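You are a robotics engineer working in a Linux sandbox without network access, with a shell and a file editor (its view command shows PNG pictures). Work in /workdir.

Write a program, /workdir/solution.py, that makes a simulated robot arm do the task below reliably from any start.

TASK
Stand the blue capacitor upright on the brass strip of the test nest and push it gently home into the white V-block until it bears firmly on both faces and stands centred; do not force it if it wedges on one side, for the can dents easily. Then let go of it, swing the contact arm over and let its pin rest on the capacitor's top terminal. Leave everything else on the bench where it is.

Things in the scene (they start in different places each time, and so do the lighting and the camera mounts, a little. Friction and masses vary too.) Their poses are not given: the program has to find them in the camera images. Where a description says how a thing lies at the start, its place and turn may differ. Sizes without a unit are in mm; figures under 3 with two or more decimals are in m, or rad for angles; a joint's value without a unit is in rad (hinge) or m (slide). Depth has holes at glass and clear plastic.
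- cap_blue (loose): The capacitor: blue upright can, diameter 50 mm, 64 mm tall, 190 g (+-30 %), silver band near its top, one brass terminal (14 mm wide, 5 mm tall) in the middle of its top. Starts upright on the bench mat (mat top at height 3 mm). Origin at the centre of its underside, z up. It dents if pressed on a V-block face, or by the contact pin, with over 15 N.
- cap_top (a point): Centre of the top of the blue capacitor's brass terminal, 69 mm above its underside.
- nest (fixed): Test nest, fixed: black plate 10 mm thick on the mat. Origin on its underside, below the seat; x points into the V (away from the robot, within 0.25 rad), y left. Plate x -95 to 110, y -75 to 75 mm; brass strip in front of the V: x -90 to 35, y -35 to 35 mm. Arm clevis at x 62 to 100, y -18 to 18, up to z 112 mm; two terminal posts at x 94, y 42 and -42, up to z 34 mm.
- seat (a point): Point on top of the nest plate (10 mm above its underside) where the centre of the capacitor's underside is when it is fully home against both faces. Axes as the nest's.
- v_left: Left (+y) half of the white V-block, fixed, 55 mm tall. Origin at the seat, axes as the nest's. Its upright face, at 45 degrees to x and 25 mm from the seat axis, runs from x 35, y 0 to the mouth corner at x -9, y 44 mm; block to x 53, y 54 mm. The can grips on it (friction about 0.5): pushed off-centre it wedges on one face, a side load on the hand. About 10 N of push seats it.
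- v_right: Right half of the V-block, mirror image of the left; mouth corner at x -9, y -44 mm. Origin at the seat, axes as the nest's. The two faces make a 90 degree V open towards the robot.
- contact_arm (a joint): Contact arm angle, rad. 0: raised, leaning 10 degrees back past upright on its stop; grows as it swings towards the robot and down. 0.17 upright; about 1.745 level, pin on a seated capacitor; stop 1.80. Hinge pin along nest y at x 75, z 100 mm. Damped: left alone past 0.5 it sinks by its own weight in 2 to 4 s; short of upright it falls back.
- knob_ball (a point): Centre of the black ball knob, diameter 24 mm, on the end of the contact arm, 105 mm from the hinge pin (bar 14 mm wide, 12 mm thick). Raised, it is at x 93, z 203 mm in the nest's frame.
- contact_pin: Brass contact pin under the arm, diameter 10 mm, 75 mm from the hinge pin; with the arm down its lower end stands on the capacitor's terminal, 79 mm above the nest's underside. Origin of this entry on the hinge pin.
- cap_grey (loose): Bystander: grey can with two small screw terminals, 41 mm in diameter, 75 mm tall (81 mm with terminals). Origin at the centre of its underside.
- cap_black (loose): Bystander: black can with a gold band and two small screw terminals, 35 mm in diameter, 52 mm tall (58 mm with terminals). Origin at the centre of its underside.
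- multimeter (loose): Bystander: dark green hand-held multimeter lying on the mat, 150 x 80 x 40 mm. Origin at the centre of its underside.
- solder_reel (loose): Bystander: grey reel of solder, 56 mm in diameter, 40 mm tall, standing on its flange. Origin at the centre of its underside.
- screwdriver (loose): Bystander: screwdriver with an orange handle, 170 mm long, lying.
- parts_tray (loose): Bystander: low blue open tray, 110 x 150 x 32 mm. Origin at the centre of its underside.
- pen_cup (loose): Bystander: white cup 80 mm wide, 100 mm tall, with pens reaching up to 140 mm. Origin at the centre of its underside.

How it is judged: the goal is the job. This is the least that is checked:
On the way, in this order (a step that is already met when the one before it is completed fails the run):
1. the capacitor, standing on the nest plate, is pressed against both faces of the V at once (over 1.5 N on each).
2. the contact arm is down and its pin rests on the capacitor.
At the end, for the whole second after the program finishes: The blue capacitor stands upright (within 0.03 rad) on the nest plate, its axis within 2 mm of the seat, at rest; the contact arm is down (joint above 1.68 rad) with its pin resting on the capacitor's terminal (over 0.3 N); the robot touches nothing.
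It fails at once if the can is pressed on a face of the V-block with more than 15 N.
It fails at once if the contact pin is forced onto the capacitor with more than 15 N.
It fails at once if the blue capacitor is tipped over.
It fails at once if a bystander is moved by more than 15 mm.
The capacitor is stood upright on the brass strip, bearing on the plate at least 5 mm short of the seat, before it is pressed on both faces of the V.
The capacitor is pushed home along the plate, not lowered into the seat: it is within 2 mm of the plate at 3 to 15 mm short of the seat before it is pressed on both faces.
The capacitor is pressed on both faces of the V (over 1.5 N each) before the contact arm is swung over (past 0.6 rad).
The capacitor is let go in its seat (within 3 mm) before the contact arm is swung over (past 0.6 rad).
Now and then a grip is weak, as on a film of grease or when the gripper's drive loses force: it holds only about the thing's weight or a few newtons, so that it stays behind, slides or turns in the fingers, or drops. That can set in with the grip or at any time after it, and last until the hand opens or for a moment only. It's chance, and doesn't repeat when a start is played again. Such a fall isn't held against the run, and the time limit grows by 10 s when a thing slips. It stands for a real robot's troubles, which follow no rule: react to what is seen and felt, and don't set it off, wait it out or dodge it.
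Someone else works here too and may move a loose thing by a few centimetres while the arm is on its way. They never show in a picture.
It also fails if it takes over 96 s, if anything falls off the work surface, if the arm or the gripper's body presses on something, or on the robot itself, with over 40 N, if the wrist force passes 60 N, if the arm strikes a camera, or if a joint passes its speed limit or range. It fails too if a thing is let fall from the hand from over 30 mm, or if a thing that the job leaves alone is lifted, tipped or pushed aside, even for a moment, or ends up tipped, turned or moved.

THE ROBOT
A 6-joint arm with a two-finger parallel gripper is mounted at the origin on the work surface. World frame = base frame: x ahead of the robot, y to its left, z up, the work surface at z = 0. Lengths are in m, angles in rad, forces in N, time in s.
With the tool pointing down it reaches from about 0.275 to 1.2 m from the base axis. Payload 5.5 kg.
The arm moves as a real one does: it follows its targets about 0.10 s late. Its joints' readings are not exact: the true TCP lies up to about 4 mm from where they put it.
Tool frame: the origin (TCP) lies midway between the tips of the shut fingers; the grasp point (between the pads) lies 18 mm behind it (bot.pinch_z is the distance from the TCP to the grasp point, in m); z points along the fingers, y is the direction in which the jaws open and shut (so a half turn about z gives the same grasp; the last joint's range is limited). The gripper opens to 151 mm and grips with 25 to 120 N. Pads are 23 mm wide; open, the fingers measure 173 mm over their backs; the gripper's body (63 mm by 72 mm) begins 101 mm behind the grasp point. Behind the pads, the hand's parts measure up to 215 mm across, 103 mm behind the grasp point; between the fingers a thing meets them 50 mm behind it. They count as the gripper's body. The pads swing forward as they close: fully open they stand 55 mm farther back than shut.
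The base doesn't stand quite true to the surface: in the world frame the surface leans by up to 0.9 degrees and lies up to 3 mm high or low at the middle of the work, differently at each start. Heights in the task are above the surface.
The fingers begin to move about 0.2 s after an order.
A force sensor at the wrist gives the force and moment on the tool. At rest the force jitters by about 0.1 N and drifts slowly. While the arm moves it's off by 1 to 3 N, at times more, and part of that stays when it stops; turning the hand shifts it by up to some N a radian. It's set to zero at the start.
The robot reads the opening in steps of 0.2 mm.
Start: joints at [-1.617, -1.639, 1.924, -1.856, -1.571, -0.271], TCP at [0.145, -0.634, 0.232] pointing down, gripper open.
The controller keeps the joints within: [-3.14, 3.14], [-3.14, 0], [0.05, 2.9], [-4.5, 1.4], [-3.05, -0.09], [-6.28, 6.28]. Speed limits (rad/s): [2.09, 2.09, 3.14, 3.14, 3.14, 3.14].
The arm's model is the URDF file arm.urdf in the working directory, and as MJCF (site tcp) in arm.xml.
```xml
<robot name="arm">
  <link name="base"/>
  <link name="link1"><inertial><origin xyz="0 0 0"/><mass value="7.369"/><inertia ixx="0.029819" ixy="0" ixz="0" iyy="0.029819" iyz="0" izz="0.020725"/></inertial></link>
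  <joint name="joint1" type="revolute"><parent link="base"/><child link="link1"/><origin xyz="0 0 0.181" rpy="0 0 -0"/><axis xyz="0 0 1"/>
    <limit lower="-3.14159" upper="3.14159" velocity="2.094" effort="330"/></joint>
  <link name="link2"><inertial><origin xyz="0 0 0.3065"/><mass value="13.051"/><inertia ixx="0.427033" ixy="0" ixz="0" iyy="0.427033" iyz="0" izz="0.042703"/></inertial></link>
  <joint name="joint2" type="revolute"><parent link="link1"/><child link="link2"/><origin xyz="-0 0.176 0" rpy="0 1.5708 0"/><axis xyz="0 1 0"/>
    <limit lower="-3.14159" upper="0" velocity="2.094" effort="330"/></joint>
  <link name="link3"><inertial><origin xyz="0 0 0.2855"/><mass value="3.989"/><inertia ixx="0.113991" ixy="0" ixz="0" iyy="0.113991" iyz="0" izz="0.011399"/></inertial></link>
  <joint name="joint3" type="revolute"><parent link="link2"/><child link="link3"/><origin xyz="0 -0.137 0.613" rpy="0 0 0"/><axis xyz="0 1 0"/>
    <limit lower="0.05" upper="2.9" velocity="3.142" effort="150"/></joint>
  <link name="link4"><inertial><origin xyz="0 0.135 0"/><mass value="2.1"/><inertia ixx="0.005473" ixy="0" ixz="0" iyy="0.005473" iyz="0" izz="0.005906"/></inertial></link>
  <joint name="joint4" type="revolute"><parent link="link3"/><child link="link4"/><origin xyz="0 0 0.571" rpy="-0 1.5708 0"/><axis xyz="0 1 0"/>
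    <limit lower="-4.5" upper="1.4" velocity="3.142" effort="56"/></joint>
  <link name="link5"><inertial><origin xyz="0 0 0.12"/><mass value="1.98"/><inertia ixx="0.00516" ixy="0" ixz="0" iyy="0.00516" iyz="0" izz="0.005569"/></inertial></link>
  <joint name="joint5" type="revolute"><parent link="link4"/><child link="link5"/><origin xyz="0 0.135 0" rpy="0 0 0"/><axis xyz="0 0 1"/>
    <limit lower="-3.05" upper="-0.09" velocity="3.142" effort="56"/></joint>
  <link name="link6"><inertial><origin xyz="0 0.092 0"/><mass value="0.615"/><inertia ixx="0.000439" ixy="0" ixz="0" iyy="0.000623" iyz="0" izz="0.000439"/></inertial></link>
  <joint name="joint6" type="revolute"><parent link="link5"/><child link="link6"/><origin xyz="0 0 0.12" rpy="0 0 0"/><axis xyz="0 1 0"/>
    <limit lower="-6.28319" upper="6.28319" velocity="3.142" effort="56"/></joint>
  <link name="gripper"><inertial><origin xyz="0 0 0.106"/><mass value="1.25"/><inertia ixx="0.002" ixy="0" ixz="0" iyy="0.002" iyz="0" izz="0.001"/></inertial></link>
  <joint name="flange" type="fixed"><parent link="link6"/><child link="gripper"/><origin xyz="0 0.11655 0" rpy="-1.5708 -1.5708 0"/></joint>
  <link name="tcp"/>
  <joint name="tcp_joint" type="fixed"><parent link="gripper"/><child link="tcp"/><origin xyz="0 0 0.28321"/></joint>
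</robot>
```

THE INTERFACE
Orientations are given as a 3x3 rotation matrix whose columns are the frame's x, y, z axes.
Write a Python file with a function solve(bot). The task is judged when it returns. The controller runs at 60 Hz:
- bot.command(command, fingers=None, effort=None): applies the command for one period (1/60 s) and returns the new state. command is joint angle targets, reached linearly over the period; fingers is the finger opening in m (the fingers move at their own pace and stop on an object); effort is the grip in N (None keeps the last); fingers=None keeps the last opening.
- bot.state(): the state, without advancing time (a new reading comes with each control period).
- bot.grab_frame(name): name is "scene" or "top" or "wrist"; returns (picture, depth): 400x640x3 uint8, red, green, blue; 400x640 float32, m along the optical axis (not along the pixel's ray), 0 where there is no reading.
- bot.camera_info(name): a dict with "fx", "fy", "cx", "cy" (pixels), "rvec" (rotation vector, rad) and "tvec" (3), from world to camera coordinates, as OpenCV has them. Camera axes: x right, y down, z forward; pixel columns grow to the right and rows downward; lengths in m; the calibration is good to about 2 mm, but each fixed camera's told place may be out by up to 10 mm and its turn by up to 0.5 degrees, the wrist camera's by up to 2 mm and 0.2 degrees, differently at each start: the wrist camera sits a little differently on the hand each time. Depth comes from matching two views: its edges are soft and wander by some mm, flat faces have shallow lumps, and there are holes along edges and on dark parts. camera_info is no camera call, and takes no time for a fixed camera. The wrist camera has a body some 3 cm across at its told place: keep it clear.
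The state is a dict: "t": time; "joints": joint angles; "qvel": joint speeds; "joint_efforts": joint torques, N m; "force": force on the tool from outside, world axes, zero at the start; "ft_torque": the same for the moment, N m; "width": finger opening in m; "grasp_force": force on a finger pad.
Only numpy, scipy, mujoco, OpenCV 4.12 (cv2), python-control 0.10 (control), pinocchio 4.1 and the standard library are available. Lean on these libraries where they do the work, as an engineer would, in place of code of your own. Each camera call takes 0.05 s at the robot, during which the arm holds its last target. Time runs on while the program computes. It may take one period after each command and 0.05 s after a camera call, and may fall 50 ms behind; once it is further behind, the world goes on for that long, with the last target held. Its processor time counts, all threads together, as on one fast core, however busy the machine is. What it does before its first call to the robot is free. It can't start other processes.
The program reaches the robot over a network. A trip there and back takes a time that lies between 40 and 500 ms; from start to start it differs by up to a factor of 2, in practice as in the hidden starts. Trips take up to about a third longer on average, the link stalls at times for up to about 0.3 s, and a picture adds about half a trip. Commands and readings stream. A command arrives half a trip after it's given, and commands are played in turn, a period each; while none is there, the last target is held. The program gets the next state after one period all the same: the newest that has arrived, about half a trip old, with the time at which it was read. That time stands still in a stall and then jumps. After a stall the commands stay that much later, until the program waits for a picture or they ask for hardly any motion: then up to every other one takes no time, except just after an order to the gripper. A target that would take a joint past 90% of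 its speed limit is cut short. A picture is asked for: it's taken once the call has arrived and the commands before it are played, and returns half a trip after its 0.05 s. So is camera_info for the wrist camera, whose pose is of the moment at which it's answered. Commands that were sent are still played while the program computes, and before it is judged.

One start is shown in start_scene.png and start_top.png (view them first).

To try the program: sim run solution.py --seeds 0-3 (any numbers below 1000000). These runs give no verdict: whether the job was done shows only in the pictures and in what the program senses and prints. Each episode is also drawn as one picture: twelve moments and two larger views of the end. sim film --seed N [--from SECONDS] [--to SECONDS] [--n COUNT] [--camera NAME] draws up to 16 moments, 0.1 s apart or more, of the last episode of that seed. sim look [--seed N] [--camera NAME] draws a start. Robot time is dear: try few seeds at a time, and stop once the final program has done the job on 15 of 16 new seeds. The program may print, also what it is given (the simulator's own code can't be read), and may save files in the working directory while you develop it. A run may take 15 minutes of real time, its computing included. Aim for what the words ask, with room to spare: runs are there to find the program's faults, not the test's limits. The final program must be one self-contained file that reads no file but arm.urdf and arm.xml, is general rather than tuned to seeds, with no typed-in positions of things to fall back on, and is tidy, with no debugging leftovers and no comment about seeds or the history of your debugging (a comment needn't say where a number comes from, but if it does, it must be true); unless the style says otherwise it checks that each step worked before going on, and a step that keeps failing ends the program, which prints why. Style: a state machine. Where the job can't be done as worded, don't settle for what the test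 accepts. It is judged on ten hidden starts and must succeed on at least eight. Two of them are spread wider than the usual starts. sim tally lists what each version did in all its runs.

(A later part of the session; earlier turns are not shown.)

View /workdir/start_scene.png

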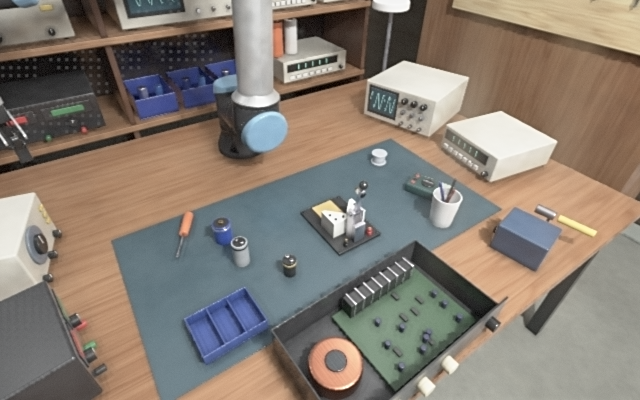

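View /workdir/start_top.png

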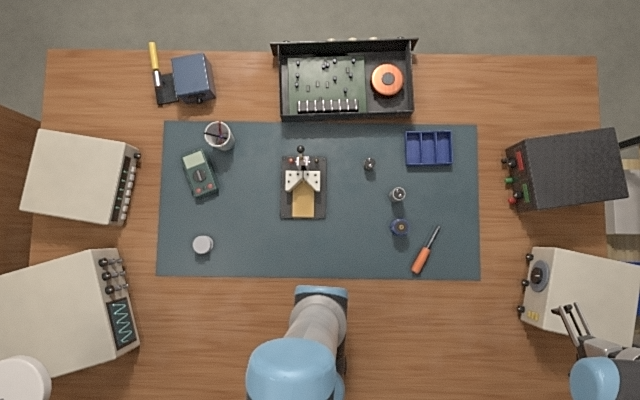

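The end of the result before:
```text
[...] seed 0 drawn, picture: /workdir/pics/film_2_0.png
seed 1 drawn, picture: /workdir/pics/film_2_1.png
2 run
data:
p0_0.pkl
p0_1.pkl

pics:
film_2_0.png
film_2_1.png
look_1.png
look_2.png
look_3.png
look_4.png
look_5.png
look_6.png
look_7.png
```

```bash
cd /workdir; cat > v0.py <<'E'
import pickle,cv2,numpy as np
def cloud(dep,i):
    v,u=np.indices(dep.shape); R=cv2.Rodrigues(np.array(i['rvec']))[0]
    P=np.dstack([(u-i['cx'])/i['fx']*dep,(v-i['cy'])/i['fy']*dep,dep])
    return (P-i['tvec'])@R
rows=[]
for k in (0,1):
    o=pickle.load(open(f'data/p0_{k}.pkl','rb'))
    (im,dep),i=o['top']; P=cloud(dep,i); print(-cv2.Rodrigues(i['rvec'])[0].T@i['tvec'])
    z=cv2.applyColorMap(np.clip((P[...,2]+.02)/.14*255,0,255).astype(np.uint8),cv2.COLORMAP_TURBO); z[dep==0]=0
    rows.append(np.hstack([cv2.resize(a[110:290,230:490],None,fx=3.5,fy=3.5,interpolation=cv2.INTER_NEAREST) for a in (im[...,::-1],z)]))
    for u,v in((160,125),(475,128),(155,275),(478,280)): print(P[v,u])
    print(-cv2.Rodrigues(o['scene'][1]['rvec'])[0].T@o['scene'][1]['tvec'])
cv2.imwrite('m.png',np.vstack(rows))
E
python v0.py
```

View /workdir/m.png

```text
[0.42267508 0.00387225 1.33182721]
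[ 0.78136075  0.52242366 -0.01113252]
[ 0.7941465  -0.52895669 -0.01561815]
[0.29356881 0.50780026 0.0013757 ]
[ 0.28914202 -0.52812507 -0.01494253]
[ 1.18471107 -0.45219951  0.76987931]
[ 0.41208669 -0.03071401  1.35433834]
[0.78934046 0.53322387 0.01663202]
[ 0.78945194 -0.52114452  0.00104833]
[0.29571563 0.52268429 0.0214377 ]
[ 0.28802379 -0.51343697  0.00770321]
[ 1.18942305 -0.48127844  0.7796434 ]
```

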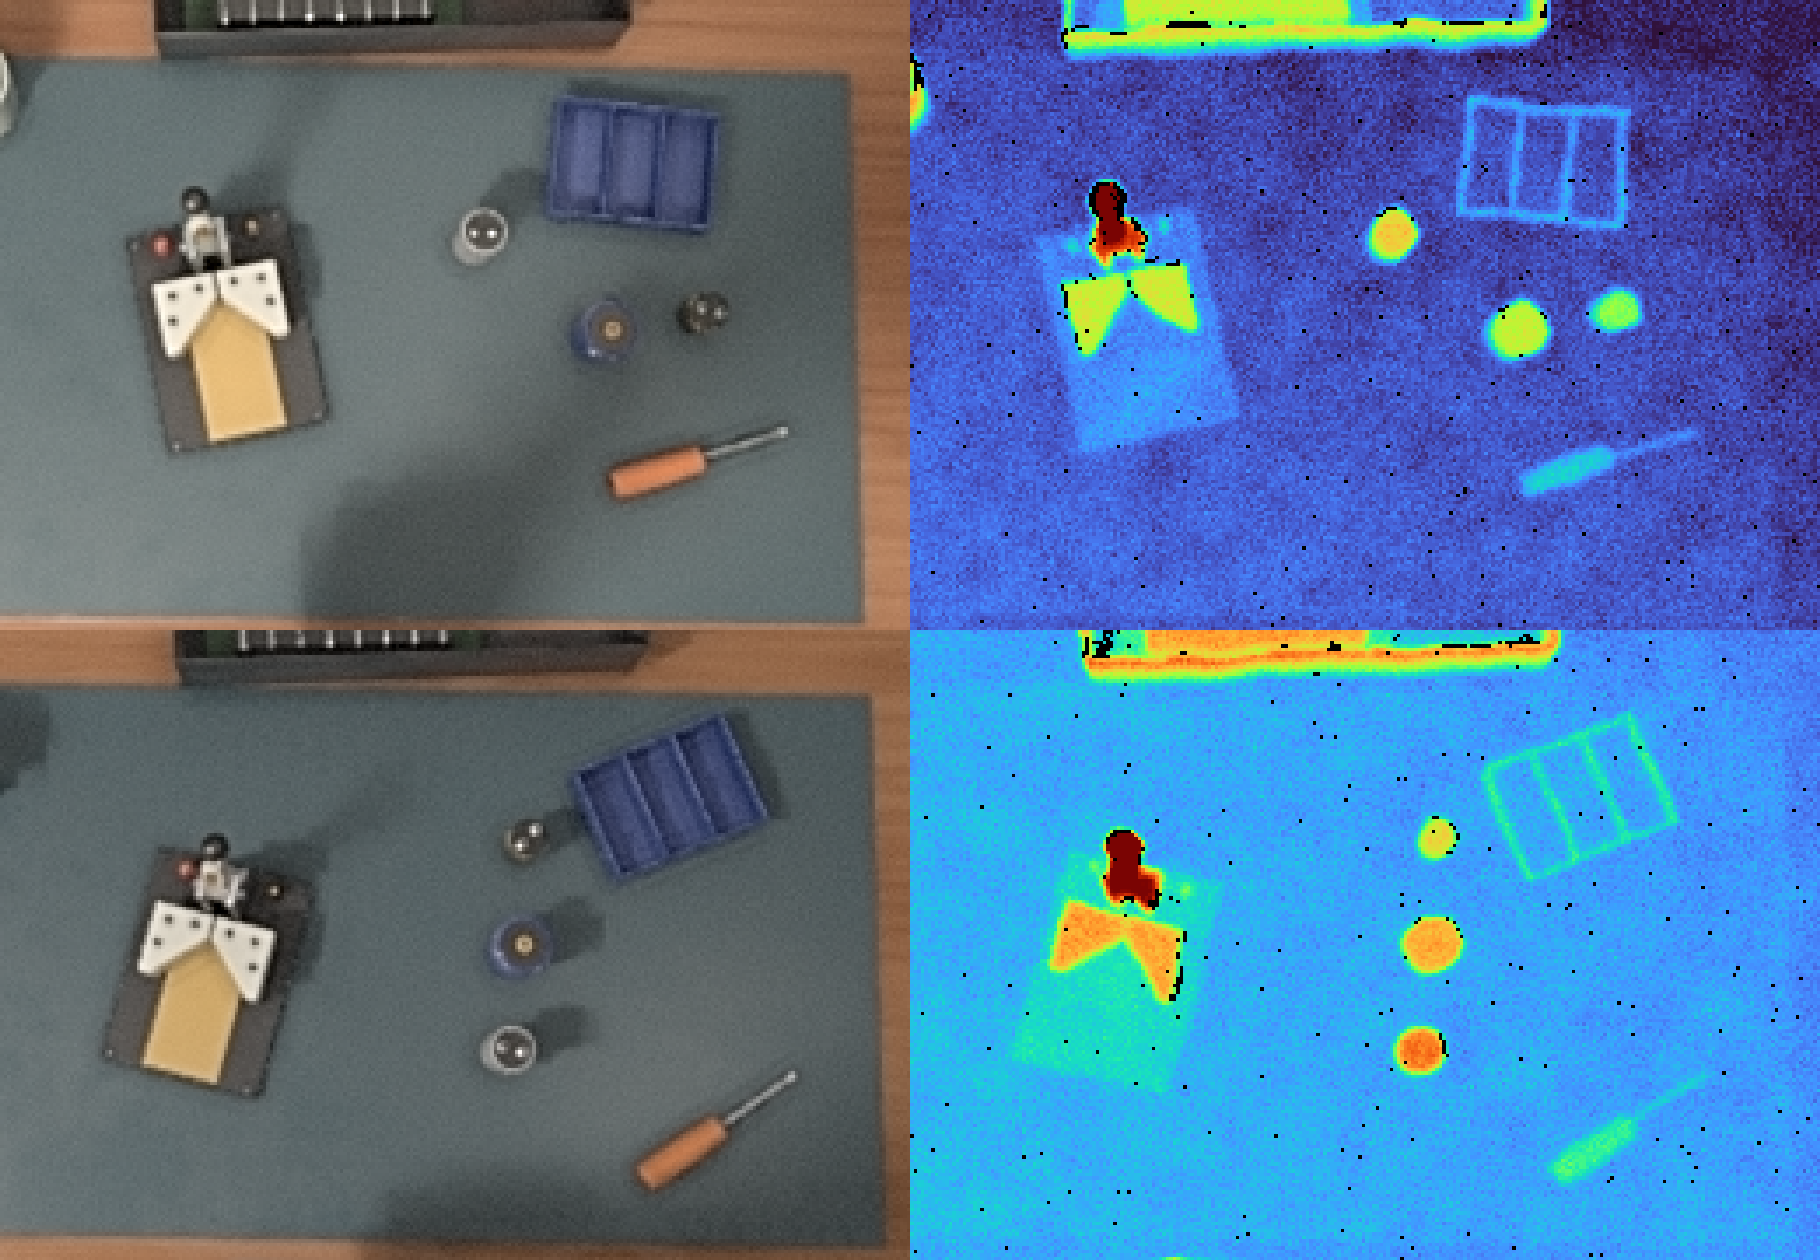

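```bash
cd /workdir; cat > rec.py <<'E'
import pickle, numpy as np, os, time
class Rec:
    """development recorder around the robot"""
    def __init__(s,bot): s.b=bot; s.pinch_z=bot.pinch_z; s.log=[]; s.frames=[]; s.infos=[]; s.marks=[]
    def state(s): return s.b.state()
    def command(s,q,fingers=None,effort=None):
        st=s.b.command(q,fingers=fingers,effort=effort); s.log.append((np.array(q),fingers,st)); return st
    def grab_frame(s,n):
        f=s.b.grab_frame(n); s.frames.append((n,f,s.b.state(),len(s.log))); return f
    def camera_info(s,n):
        i=s.b.camera_info(n); s.infos.append((n,i,s.b.state())); return i
    def mark(s,m): s.marks.append((m,len(s.log)))
    def save(s,tag):
        key='%05d'%(int(abs(s.b.camera_info('top')['tvec'][0])*1e7)%100000)
        fn=f'data/{tag}_{key}.pkl'; print('saved',fn)
        pickle.dump(dict(log=s.log,frames=s.frames,infos=s.infos,marks=s.marks),open(fn,'wb'))
E
cat > base.py <<'E'
import numpy as np, cv2, mujoco
from scipy.spatial.transform import Rotation as Rot
from scipy import ndimage
M=mujoco.MjModel.from_xml_path('arm.xml'); D=mujoco.MjData(M)
def fk(q):
    D.qpos[:]=q; mujoco.mj_kinematics(M,D); return D.site_xpos[0].copy(),D.site_xmat[0].reshape(3,3).copy()
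def ik(p,R,q):
    q=q.copy(); J=np.zeros((6,6))
    for _ in range(30):
        p0,R0=fk(q); e=np.r_[p-p0,cv2.Rodrigues(R@R0.T)[0].ravel()]
        if abs(e).max()<2e-6: break
        mujoco.mj_comPos(M,D); mujoco.mj_jacSite(M,D,J[:3],J[3:],0); q+=np.linalg.solve(J,e)
    return q
def down(yaw): c,s=np.cos(yaw),np.sin(yaw); return np.array([[c,s,0],[s,-c,0],[0,0,-1.]])
def cloud(dep,i):
    v,u=np.indices(dep.shape); R=cv2.Rodrigues(np.array(i['rvec']))[0]
    P=np.dstack([(u-i['cx'])/i['fx']*dep,(v-i['cy'])/i['fy']*dep,dep])
    return (P-i['tvec'])@R
def coarse(im,dep,i):
    P=cloud(dep,i); ok=(dep>0)&(P[...,0]>.28)&(P[...,0]<.8)&(abs(P[...,1])<.53)
    S=P[ok&(abs(P[...,2])<.03)][::10]; k=np.ones(len(S),bool); A=np.c_[S[:,:2],np.ones(len(S))]
    for t in(.01,.006,.004):
        c=np.linalg.lstsq(A[k],S[k,2],rcond=None)[0]; k=abs(A@c-S[:,2])<t
    h=P[...,2]-P[...,:2]@c[:2]-c[2]; r,g,b=im.astype(float).transpose(2,0,1)
    lab,n=ndimage.label(ok&(h>.052)&(h<.08)); best=None
    for j in range(1,n+1):
        m=lab==j
        if 150<m.sum()<400:
            s=np.mean((b[m]>1.25*r[m])&(b[m]>1.2*g[m]))
            if best is None or s>best[0]: best=(s,P[m].mean(0))
    lab,n=ndimage.label(ok&(h>.003)&(h<.02)&(r>1.4*b)&(g>1.2*b)&(g>.7*r)); j=np.argmax(np.bincount(lab.ravel())[1:])+1
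    st=P[lab==j].mean(0); w=ok&(h>.055)&(h<.075)&(np.linalg.norm(P[...,:2]-st[:2],axis=2)<.12)&(g>120)
    v=P[w].mean(0); yaw=np.arctan2(*(v-st)[1::-1]); return best[1],v-.026*np.array([np.cos(yaw),np.sin(yaw),0]),yaw
class Arm:
    def __init__(s,bot): s.bot=bot; s.q=np.array(bot.state()['joints']); s.p,s.R=fk(s.q)
    def go(s,p,R,T):
        p=np.array(p); rv=Rot.from_matrix(R@s.R.T).as_rotvec(); p0,R0=s.p,s.R; n=int(T*60)
        for k in range(1,n+1):
            u=k/n; u=u**3*(10-15*u+6*u*u); s.to(p0+u*(p-p0),Rot.from_rotvec(u*rv).as_matrix()@R0)
    def to(s,p,R): s.p,s.R=p,R; s.q=ik(p,R,s.q); s.s=s.bot.command(s.q); return s.s
    def wait(s,T,**k):
        for _ in range(int(T*60)): s.s=s.bot.command(s.q,**k)
E
cat > probe1.py <<'E'
import sys; sys.path.insert(0,'.')
from base import *; from rec import Rec
def solve(bot):
    bot=Rec(bot); a=Arm(bot)
    can,seat,yaw=coarse(*bot.grab_frame('top'),bot.camera_info('top')); print(can,seat,yaw)
    ex=np.array([np.cos(yaw),np.sin(yaw),0]); R=down(yaw)
    def look(): a.wait(.6); bot.grab_frame('wrist'); bot.camera_info('wrist')
    a.go(a.p+[0,0,.07],a.R,.8)
    a.go(np.r_[(seat-.06*ex)[:2],.26],R,3); look()
    a.go(np.r_[(seat-.06*ex)[:2],.12],R,1.5); look()
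    a.wait(2,fingers=0.); look(); a.wait(1.5,fingers=.05); look(); bot.grab_frame('scene'); a.wait(1.5,fingers=.08); look()
    a.go(np.r_[can[:2],.20],down(0),2.5); look()
    a.go(np.r_[can[:2],.11],down(0),1.2); look(); bot.grab_frame('scene');bot.camera_info('scene')
    bot.save('p1')
E
sim run probe1.py --seeds 1
```

```text
seed 1: ran (23.18 s)
  peaks (forces smoothed over 0.04 s; joint_speed as a share of its limit): {'wrist_N': 2.82, 'joint_speed': 0.53}
  printed:
    [ 0.52819486 -0.27131758  0.05509398] [0.52317745 0.07225265 0.05757684] 0.22712405911282657
    saved data/p1_18866.pkl
seed 1 drawn, picture: /workdir/pics/film_3_1.png
1 run
```

```bash
cd /workdir; cat > v1.py <<'E'
import pickle; from base import *
o=pickle.load(open('data/p1_18866.pkl','rb'))
W=[f for f in o['frames'] if f[0]=='wrist']; I=[i for i in o['infos'] if i[0]=='wrist']
T=[]
for f,i in zip(W,I):
    p,R=fk(f[2]['joints']); Rc=cv2.Rodrigues(i[1]['rvec'])[0]; print(p,R.T@(-Rc.T@i[1]['tvec']-p),f[2]['width'],f[2]['force'],f[2]['grasp_force'])
    im,dep=f[1]; P=cloud(dep,i[1]); z=cv2.applyColorMap(np.clip((P[...,2]+.02)/.16*255,0,255).astype(np.uint8),cv2.COLORMAP_TURBO); z[dep==0]=0
    T.append(np.hstack([im[...,::-1],z]))
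cv2.imwrite('m.png',np.vstack(T[:4])); cv2.imwrite('m2.png',np.vstack(T[4:]+[np.hstack([f[1][0][...,::-1] for f in o['frames'] if f[0]=='scene'])]))
E
python v1.py
```

View /workdir/m.png

View /workdir/m2.png

```text
[0.46471709 0.05874015 0.26000854] [ 0.08275738 -0.01483932 -0.22236342] 0.150728 [ 0.09815341  0.56902241 -0.31323648] 0.0
[0.46469896 0.05874704 0.11999173] [ 0.0827714  -0.01483001 -0.22238349] 0.150728 [0.23228287 1.00569411 0.0956436 ] 0.0
[0.46473258 0.05873662 0.12002164] [ 0.08275269 -0.01484247 -0.22234941] 0.0 [0.1320946  0.75125007 0.11930691] 0.0
[0.46472241 0.05873019 0.11999697] [ 0.08275582 -0.01484637 -0.2223771 ] 0.049965999999999997 [0.23694423 0.68137739 0.26532352] 0.0
[0.46472498 0.05874826 0.12000049] [ 0.08275251 -0.01483584 -0.22237195] 0.080012 [0.21647596 0.63123259 0.15024231] 0.0
[ 0.52820729 -0.27130109  0.1999997 ] [ 0.0827484  -0.0148188  -0.22237104] 0.080012 [ 0.27822778  0.44284702 -0.14865056] 0.0
[ 0.52819112 -0.27131295  0.11000012] [ 0.08276    -0.01483379 -0.22237252] 0.080012 [-0.16668494  0.47384841  0.38335197] 0.0
```

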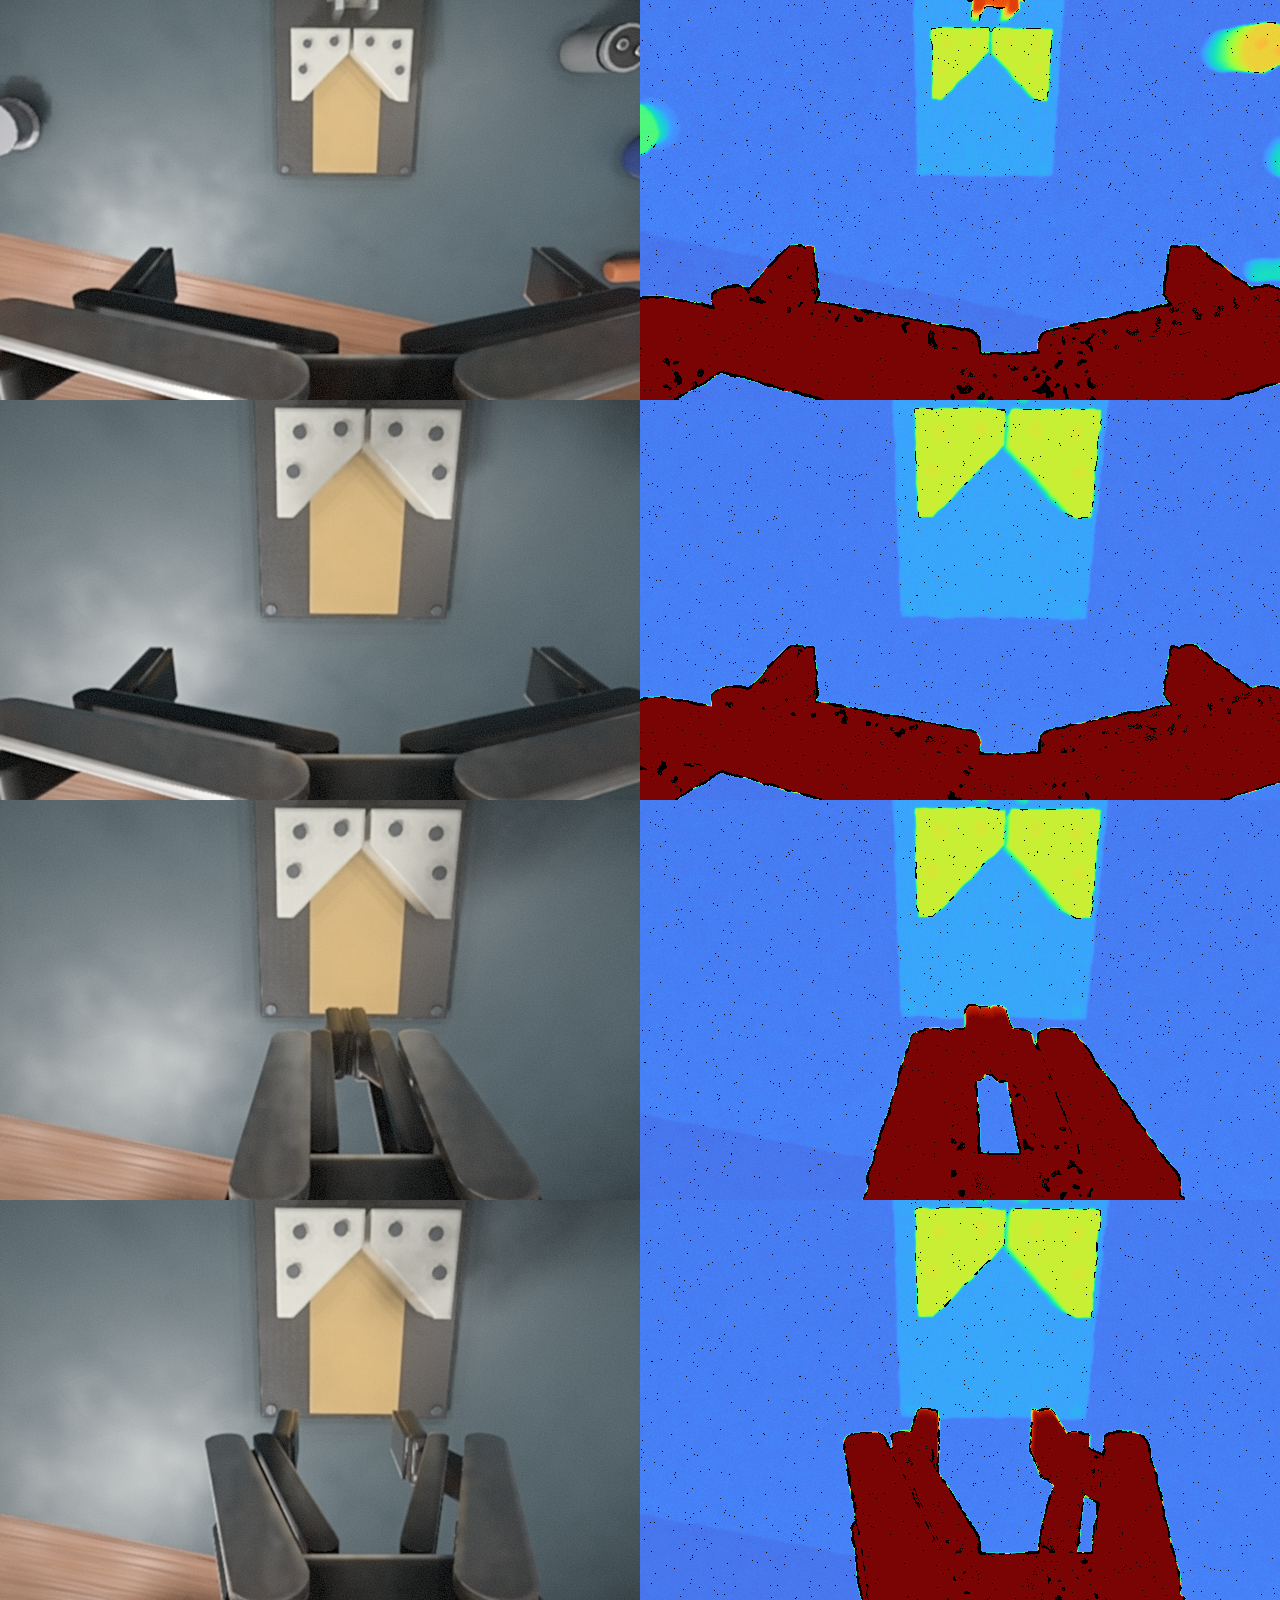

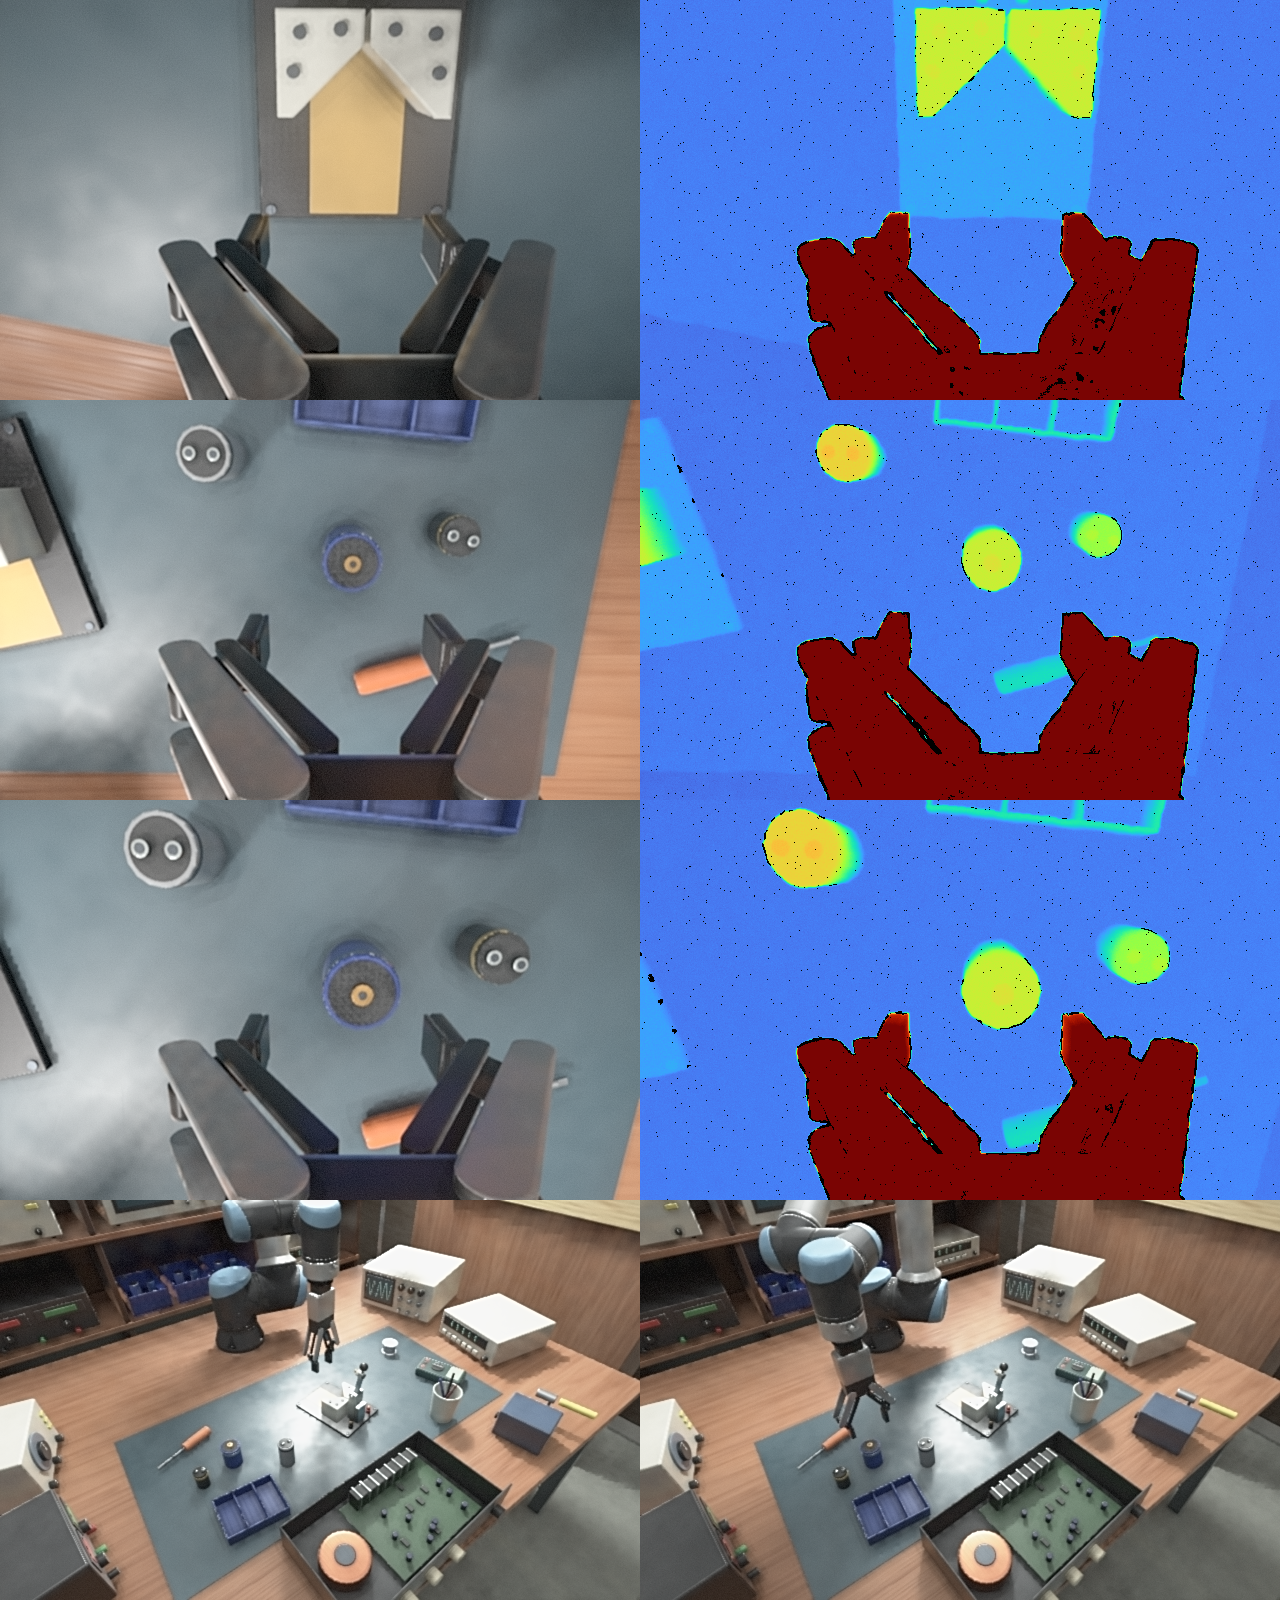

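```bash
cd /workdir; cat > v2.py <<'E'
import pickle; from base import *
o=pickle.load(open('data/p1_18866.pkl','rb'))
W=[f for f in o['frames'] if f[0]=='wrist']; I=[i for i in o['infos'] if i[0]=='wrist']
for k in (2,3,4):
    f,i=W[k],I[k]; p,R=fk(f[2]['joints']); im,dep=f[1]; P=(cloud(dep,i[1])-p)@R*1000
    g=(dep>0)&(ndimage.maximum_filter(dep,3)-ndimage.minimum_filter(dep,3)<.007)
    print('w',f[2]['width'])
    for z in range(5,-110,-5):
        m=g&(P[...,2]<=z)&(P[...,2]>z-5)
        if m.sum()>3: print(z,m.sum(),'x',np.percentile(P[m][:,0],[50,98]).round(1),'y',np.percentile(P[m][:,1],[0,100]).round(1), np.abs(P[m][:,1]).min().round(1))
L=o['log']; t=np.array([l[2]['t'] for l in L]); w=np.array([l[2]['width'] for l in L]); F=np.array([l[2]['force'] for l in L])
for k in range(0,len(L),12): print(round(t[k],2),L[k][1],round(w[k],4),F[k].round(2),(1000*(fk(L[k][2]['joints'])[0]-fk(L[k][0])[0])).round(2))
E
python v2.py
```

```text
w 0.0
-5 62 x [12.3 13.2] y [-11.    6.1] 0.1
-10 107 x [12.4 13.3] y [-11.1   6.9] 0.1
-15 103 x [12.4 13.2] y [-11.1   6.8] 0.0
-20 123 x [12.4 13.1] y [-11.2   6.9] 0.0
-25 137 x [12.3 13.4] y [-11.3   7.2] 0.2
-30 212 x [12.  13.1] y [-11.4   6.8] 0.0
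-35 633 x [ 4.7 12.7] y [-11.5   7.6] 0.0
-40 796 x [ 5.3 13.7] y [-18.2  13.6] 0.3
-45 376 x [ 5.3 14. ] y [-18.2  14.4] 3.4
-50 292 x [13.1 14.1] y [-18.1  14. ] 6.4
-55 200 x [13.5 14.1] y [-18.4  14.2] 6.7
-60 351 x [13.6 21.5] y [-31.6  27.3] 6.7
-65 602 x [20.4 21.4] y [-32.6  28.7] 6.6
-70 712 x [20.4 21.5] y [-32.9  28.9] 6.4
-75 715 x [20.5 21.3] y [-32.7  29.2] 6.5
-80 805 x [20.5 21.4] y [-33.2  29.3] 6.6
-85 910 x [20.5 21.4] y [-33.   29.1] 6.5
-90 889 x [20.6 21.4] y [-33.1  29.4] 6.5
-95 935 x [20.7 21.5] y [-33.3  29.5] 6.2
-100 1128 x [20.8 21.7] y [-33.4  29.5] 6.3
-105 1227 x [20.8 21.7] y [-33.2  29.6] 6.4
w 0.049965999999999997
-10 73 x [11.9 13.2] y [-35.5  31.1] 23.1
-15 137 x [12.  13.2] y [-35.9  31.1] 22.8
-20 182 x [11.5 13. ] y [-35.7  30.9] 22.6
-25 184 x [11.5 12.8] y [-36.1  31. ] 22.5
-30 199 x [11.5 12.7] y [-36.   30.9] 22.6
-35 350 x [ 9.8 12.8] y [-36.2  30.8] 22.6
-40 513 x [ 7.6 12.9] y [-35.9  31.5] 22.9
-45 376 x [ 8.7 13.8] y [-43.2  39.3] 25.4
-50 205 x [13.4 14. ] y [-43.7  42.2] 29.9
-55 228 x [13.4 13.9] y [-42.2  43.5] 28.1
-60 379 x [13.2 14.1] y [-40.8  47.6] 26.8
-65 584 x [13.6 21.4] y [-56.6  53.3] 25.1
-70 575 x [20.7 21.5] y [-57.5  53.7] 23.9
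-75 665 x [20.7 21.5] y [-56.5  52.5] 21.7
-80 732 x [20.8 21.5] y [-55.3  51.3] 20.0
-85 817 x [20.7 21.6] y [-53.6  49. ] 18.5
-90 957 x [20.7 21.7] y [-51.6  47.3] 16.7
-95 1124 x [20.6 21.5] y [-50.2  46.7] 15.0
-100 1195 x [20.6 21.5] y [-48.7  45.3] 13.1
-105 1325 x [20.6 21.5] y [-47.3  43.4] 11.5
w 0.080012
-15 110 x [11.5 12.5] y [-49.9  45.5] 37.9
-20 196 x [11.2 12.5] y [-50.2  45.6] 37.5
-25 218 x [11.1 12.7] y [-50.5  45.5] 37.6
-30 248 x [11.2 12.8] y [-50.6  45.5] 37.4
-35 244 x [11.2 12.9] y [-50.3  45.4] 37.2
-40 324 x [ 9.5 13. ] y [-50.2  45.6] 37.3
-45 518 x [ 8.4 13. ] y [-50.4  46. ] 37.4
-50 313 x [11.  13.9] y [-57.1  52.7] 39.9
-55 273 x [13.5 14.3] y [-58.6  58.2] 44.1
-60 521 x [ 7.3 14.1] y [-56.9  57.4] 41.3
-65 618 x [ 7.1 14. ] y [-53.9  55.6] 37.6
-70 523 x [13.5 21.1] y [-71.5  66.6] 34.6
-75 917 x [13.7 21.4] y [-73.1  69.3] 32.3
-80 1309 x [13.5 21.6] y [-71.9  68.3] 29.5
-85 1315 x [13.7 21.7] y [-69.7  65.3] 26.5
-90 1455 x [13.9 21.7] y [-67.4  62.9] 23.3
-95 1526 x [14.2 21.5] y [-64.8  59.2] 20.8
-100 1644 x [20.3 21.5] y [-61.8  57.2] 17.9
-105 1836 x [14.4 21.5] y [-59.   54.2] 14.9
0.2 None 0.1507 [-0.09 -0.1  -0.19] [-0.02  0.    0.  ]
0.38 None 0.1507 [-0.12 -0.04 -0.13] [-0.02 -0.01 -8.85]
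0.57 None 0.1507 [ 0.4   0.3  -0.63] [  0.     0.19 -35.66]
0.78 None 0.1507 [ 0.11  0.57 -1.66] [ -0.     0.17 -41.29]
1.0 None 0.1507 [ 0.03 -0.16  1.57] [  0.    -0.2  -13.17]
1.19 None 0.1507 [-0.08  0.19  0.42] [-1.09 -2.59 -0.3 ]
1.39 None 0.1507 [ 0.17 -0.47  0.24] [ -6.27 -13.59   0.81]
1.6 None 0.1507 [-0.61 -0.08 -0.7 ] [-14.83 -32.07   1.89]
1.8 None 0.1507 [-0.92 -0.18  0.83] [-25.62 -55.45   3.3 ]
2.0 None 0.1507 [-0.21 -0.51 -0.33] [-35.59 -77.23   4.69]
2.2 None 0.1507 [ 0.71  0.25 -1.09] [-43.74 -95.19   5.88]
2.4 None 0.1507 [-0.09 -1.62  1.27] [ -50.22 -109.5     6.8 ]
2.59 None 0.1507 [ 0.23  1.27 -0.02] [ -54.3  -118.83    7.37]
2.8 None 0.1507 [-0.03  0.    1.38] [ -51.07 -112.2     6.94]
2.99 None 0.1507 [-0.57  0.53 -0.37] [ -47.61 -104.78    6.48]
3.2 None 0.1507 [ 1.74  1.17 -1.2 ] [-38.19 -83.94   5.19]
3.39 None 0.1507 [ 0.9   0.63 -0.26] [-29.39 -64.42   4.02]
3.59 None 0.1507 [ 0.48  1.42 -1.3 ] [-18.47 -40.28   2.49]
3.79 None 0.1507 [ 1.02  1.6  -0.02] [ -8.59 -18.61   1.13]
4.0 None 0.1507 [ 0.15  1.42 -0.44] [-1.84 -3.93  0.22]
4.18 None 0.1507 [ 0.29  0.77 -0.09] [-0.11 -0.19  0.03]
4.37 None 0.1507 [ 0.1   0.55 -0.08] [-0.    0.01 -0.02]
5.01 None 0.1507 [-0.08  0.88 -0.28] [ 0.01  0.   -0.  ]
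5.21 None 0.1507 [ 0.14  0.54 -0.13] [-0.01 -0.01  3.36]
5.41 None 0.1507 [-0.07  0.33  0.37] [ 0.09 -0.03 17.53]
5.61 None 0.1507 [-0.    1.05  0.54] [ 0.18 -0.06 34.88]
5.81 None 0.1507 [-0.24  0.48  0.11] [ 0.2  -0.05 45.03]
6.01 None 0.1507 [0.06 0.75 0.23] [ 1.300e-01 -2.000e-02  4.313e+01]
6.21 None 0.1507 [-0.    1.04  0.1 ] [-0.000e+00  2.000e-02  3.004e+01]
6.38 None 0.1507 [-0.2   0.84 -0.75] [-0.15  0.04 14.66]
6.58 None 0.1507 [ 0.07  0.78 -0.29] [-0.18  0.05  2.14]
6.81 None 0.1507 [0.35 0.99 0.02] [-0.04  0.02 -0.02]
7.0 None 0.1507 [0.24 0.91 0.17] [-0.   -0.02  0.  ]
7.63 0.0 0.1507 [0.3  1.06 0.14] [-0.01 -0.   -0.01]
7.82 0.0 0.1507 [0.24 0.78 0.37] [-0.01  0.    0.01]
8.03 0.0 0.1295 [0.36 0.59 0.17] [ 0.01 -0.01  0.01]
8.24 0.0 0.0913 [0.16 0.66 0.27] [ 0.02 -0.01  0.02]
8.43 0.0 0.0604 [ 0.22  0.52 -0.09] [0. 0. 0.]
8.63 0.0 0.0272 [0.15 0.76 0.28] [0.01 0.01 0.02]
8.82 0.0 0.0003 [0.14 0.56 0.41] [-0.01 -0.   -0.02]
9.02 0.0 0.0 [0.37 0.77 0.18] [ 0.01  0.   -0.  ]
9.23 0.0 0.0 [0.25 0.91 0.27] [-0.01 -0.01 -0.01]
9.43 0.0 0.0 [0.46 0.83 0.16] [-0.01  0.   -0.02]
9.62 None 0.0 [0.33 0.89 0.29] [ 0.01 -0.    0.  ]
9.81 None 0.0 [0.31 0.73 0.24] [ 0.01 -0.01  0.01]
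10.03 None -0.0 [0.3  0.8  0.26] [-0.    0.01  0.01]
10.62 0.05 0.0 [0.24 0.73 0.25] [-0.  0. -0.]
10.8 0.05 0.0 [0.14 0.67 0.28] [-0.   -0.01 -0.01]
10.99 0.05 0.0222 [0.52 0.68 0.14] [-0.01 -0.   -0.01]
11.22 0.05 0.05 [0.4  0.84 0.58] [ 0.   -0.02  0.  ]
11.41 0.05 0.05 [0.4  0.66 0.05] [-0.01 -0.   -0.  ]
11.62 0.05 0.05 [0.27 0.71 0.12] [-0.01 -0.   -0.01]
11.82 0.05 0.05 [0.3  0.6  0.13] [-0. -0.  0.]
11.99 None 0.05 [0.55 0.48 0.45] [ 0.01 -0.01  0.01]
12.22 None 0.05 [0.35 0.54 0.41] [0. 0. 0.]
12.43 None 0.05 [0.27 0.5  0.25] [-0.02  0.02 -0.01]
13.27 0.08 0.05 [0.32 0.9  0.25] [ 0.01 -0.    0.01]
13.46 0.08 0.05 [0.52 0.83 0.29] [ 0.    0.   -0.01]
13.69 0.08 0.0616 [0.31 0.78 0.5 ] [-0.02  0.01 -0.01]
13.87 0.08 0.08 [0.53 0.95 0.24] [-0.01 -0.   -0.01]
14.09 0.08 0.08 [0.16 0.65 0.43] [0.   0.01 0.01]
14.27 0.08 0.08 [0.36 0.67 0.21] [0. 0. 0.]
14.48 0.08 0.08 [0.17 0.87 0.1 ] [ 0.   -0.01  0.01]
14.67 0.08 0.08 [0.39 0.7  0.29] [-0.   -0.01  0.  ]
14.88 None 0.08 [0.36 0.79 0.22] [ 0.01 -0.01  0.01]
15.08 None 0.08 [0.38 0.93 0.15] [ 0.01 -0.    0.  ]
15.3 None 0.08 [0.05 0.75 0.16] [ 0.01 -0.01  0.01]
15.95 None 0.08 [0.2  0.65 0.26] [-0.05  0.31 -0.06]
16.15 None 0.08 [0.43 0.96 0.19] [-1.03  5.31 -1.29]
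16.34 None 0.08 [0.12 0.86 0.04] [-3.42 17.61 -4.29]
16.54 None 0.08 [-0.38  1.22 -0.15] [-6.48 33.53 -8.15]
16.76 None 0.08 [ 0.06  1.38 -0.02] [ -8.84  46.04 -11.17]
16.94 None 0.08 [0.44 1.13 0.86] [-11.43  59.8  -14.53]
17.15 None 0.08 [ 0.9   1.81 -0.45] [-12.06  63.44 -15.34]
17.34 None 0.08 [ 0.02 -0.09 -1.76] [-12.24  64.44 -15.57]
17.52 None 0.08 [ 0.85  0.86 -0.14] [-11.95  62.96 -15.19]
17.75 None 0.08 [-0.3   2.39  0.03] [ -9.28  48.62 -11.77]
17.94 None 0.08 [ 1.03  0.51 -0.11] [-6.72 35.3  -8.52]
18.15 None 0.08 [0.51 0.33 0.05] [-3.18 16.74 -4.06]
18.35 None 0.08 [0.54 0.4  0.31] [-0.81  4.3  -1.05]
18.55 None 0.08 [0.08 0.6  0.06] [-0.04  0.21 -0.07]
18.76 None 0.08 [ 0.21  0.41 -0.15] [ 0.   -0.   -0.02]
19.37 None 0.08 [ 0.13  0.42 -0.11] [-0.   -0.01  0.01]
19.58 None 0.08 [ 0.34  0.7  -0.13] [-0.01 -0.01  3.97]
19.76 None 0.08 [0.32 0.47 0.47] [ 0.1  -0.09 19.18]
19.98 None 0.08 [-0.23  0.42  0.72] [ 0.16 -0.14 31.93]
20.14 None 0.08 [-0.07  0.81  0.65] [ 0.11 -0.12 37.35]
20.38 None 0.08 [ 0.49  0.32 -0.19] [-0.04  0.05 20.56]
20.58 None 0.08 [ 0.06  0.2  -0.69] [-0.16  0.15  5.15]
20.78 None 0.08 [-0.03  0.52  0.13] [-0.1   0.1   0.06]
20.98 None 0.08 [0.26 0.37 0.16] [-0.02  0.01 -0.03]
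```

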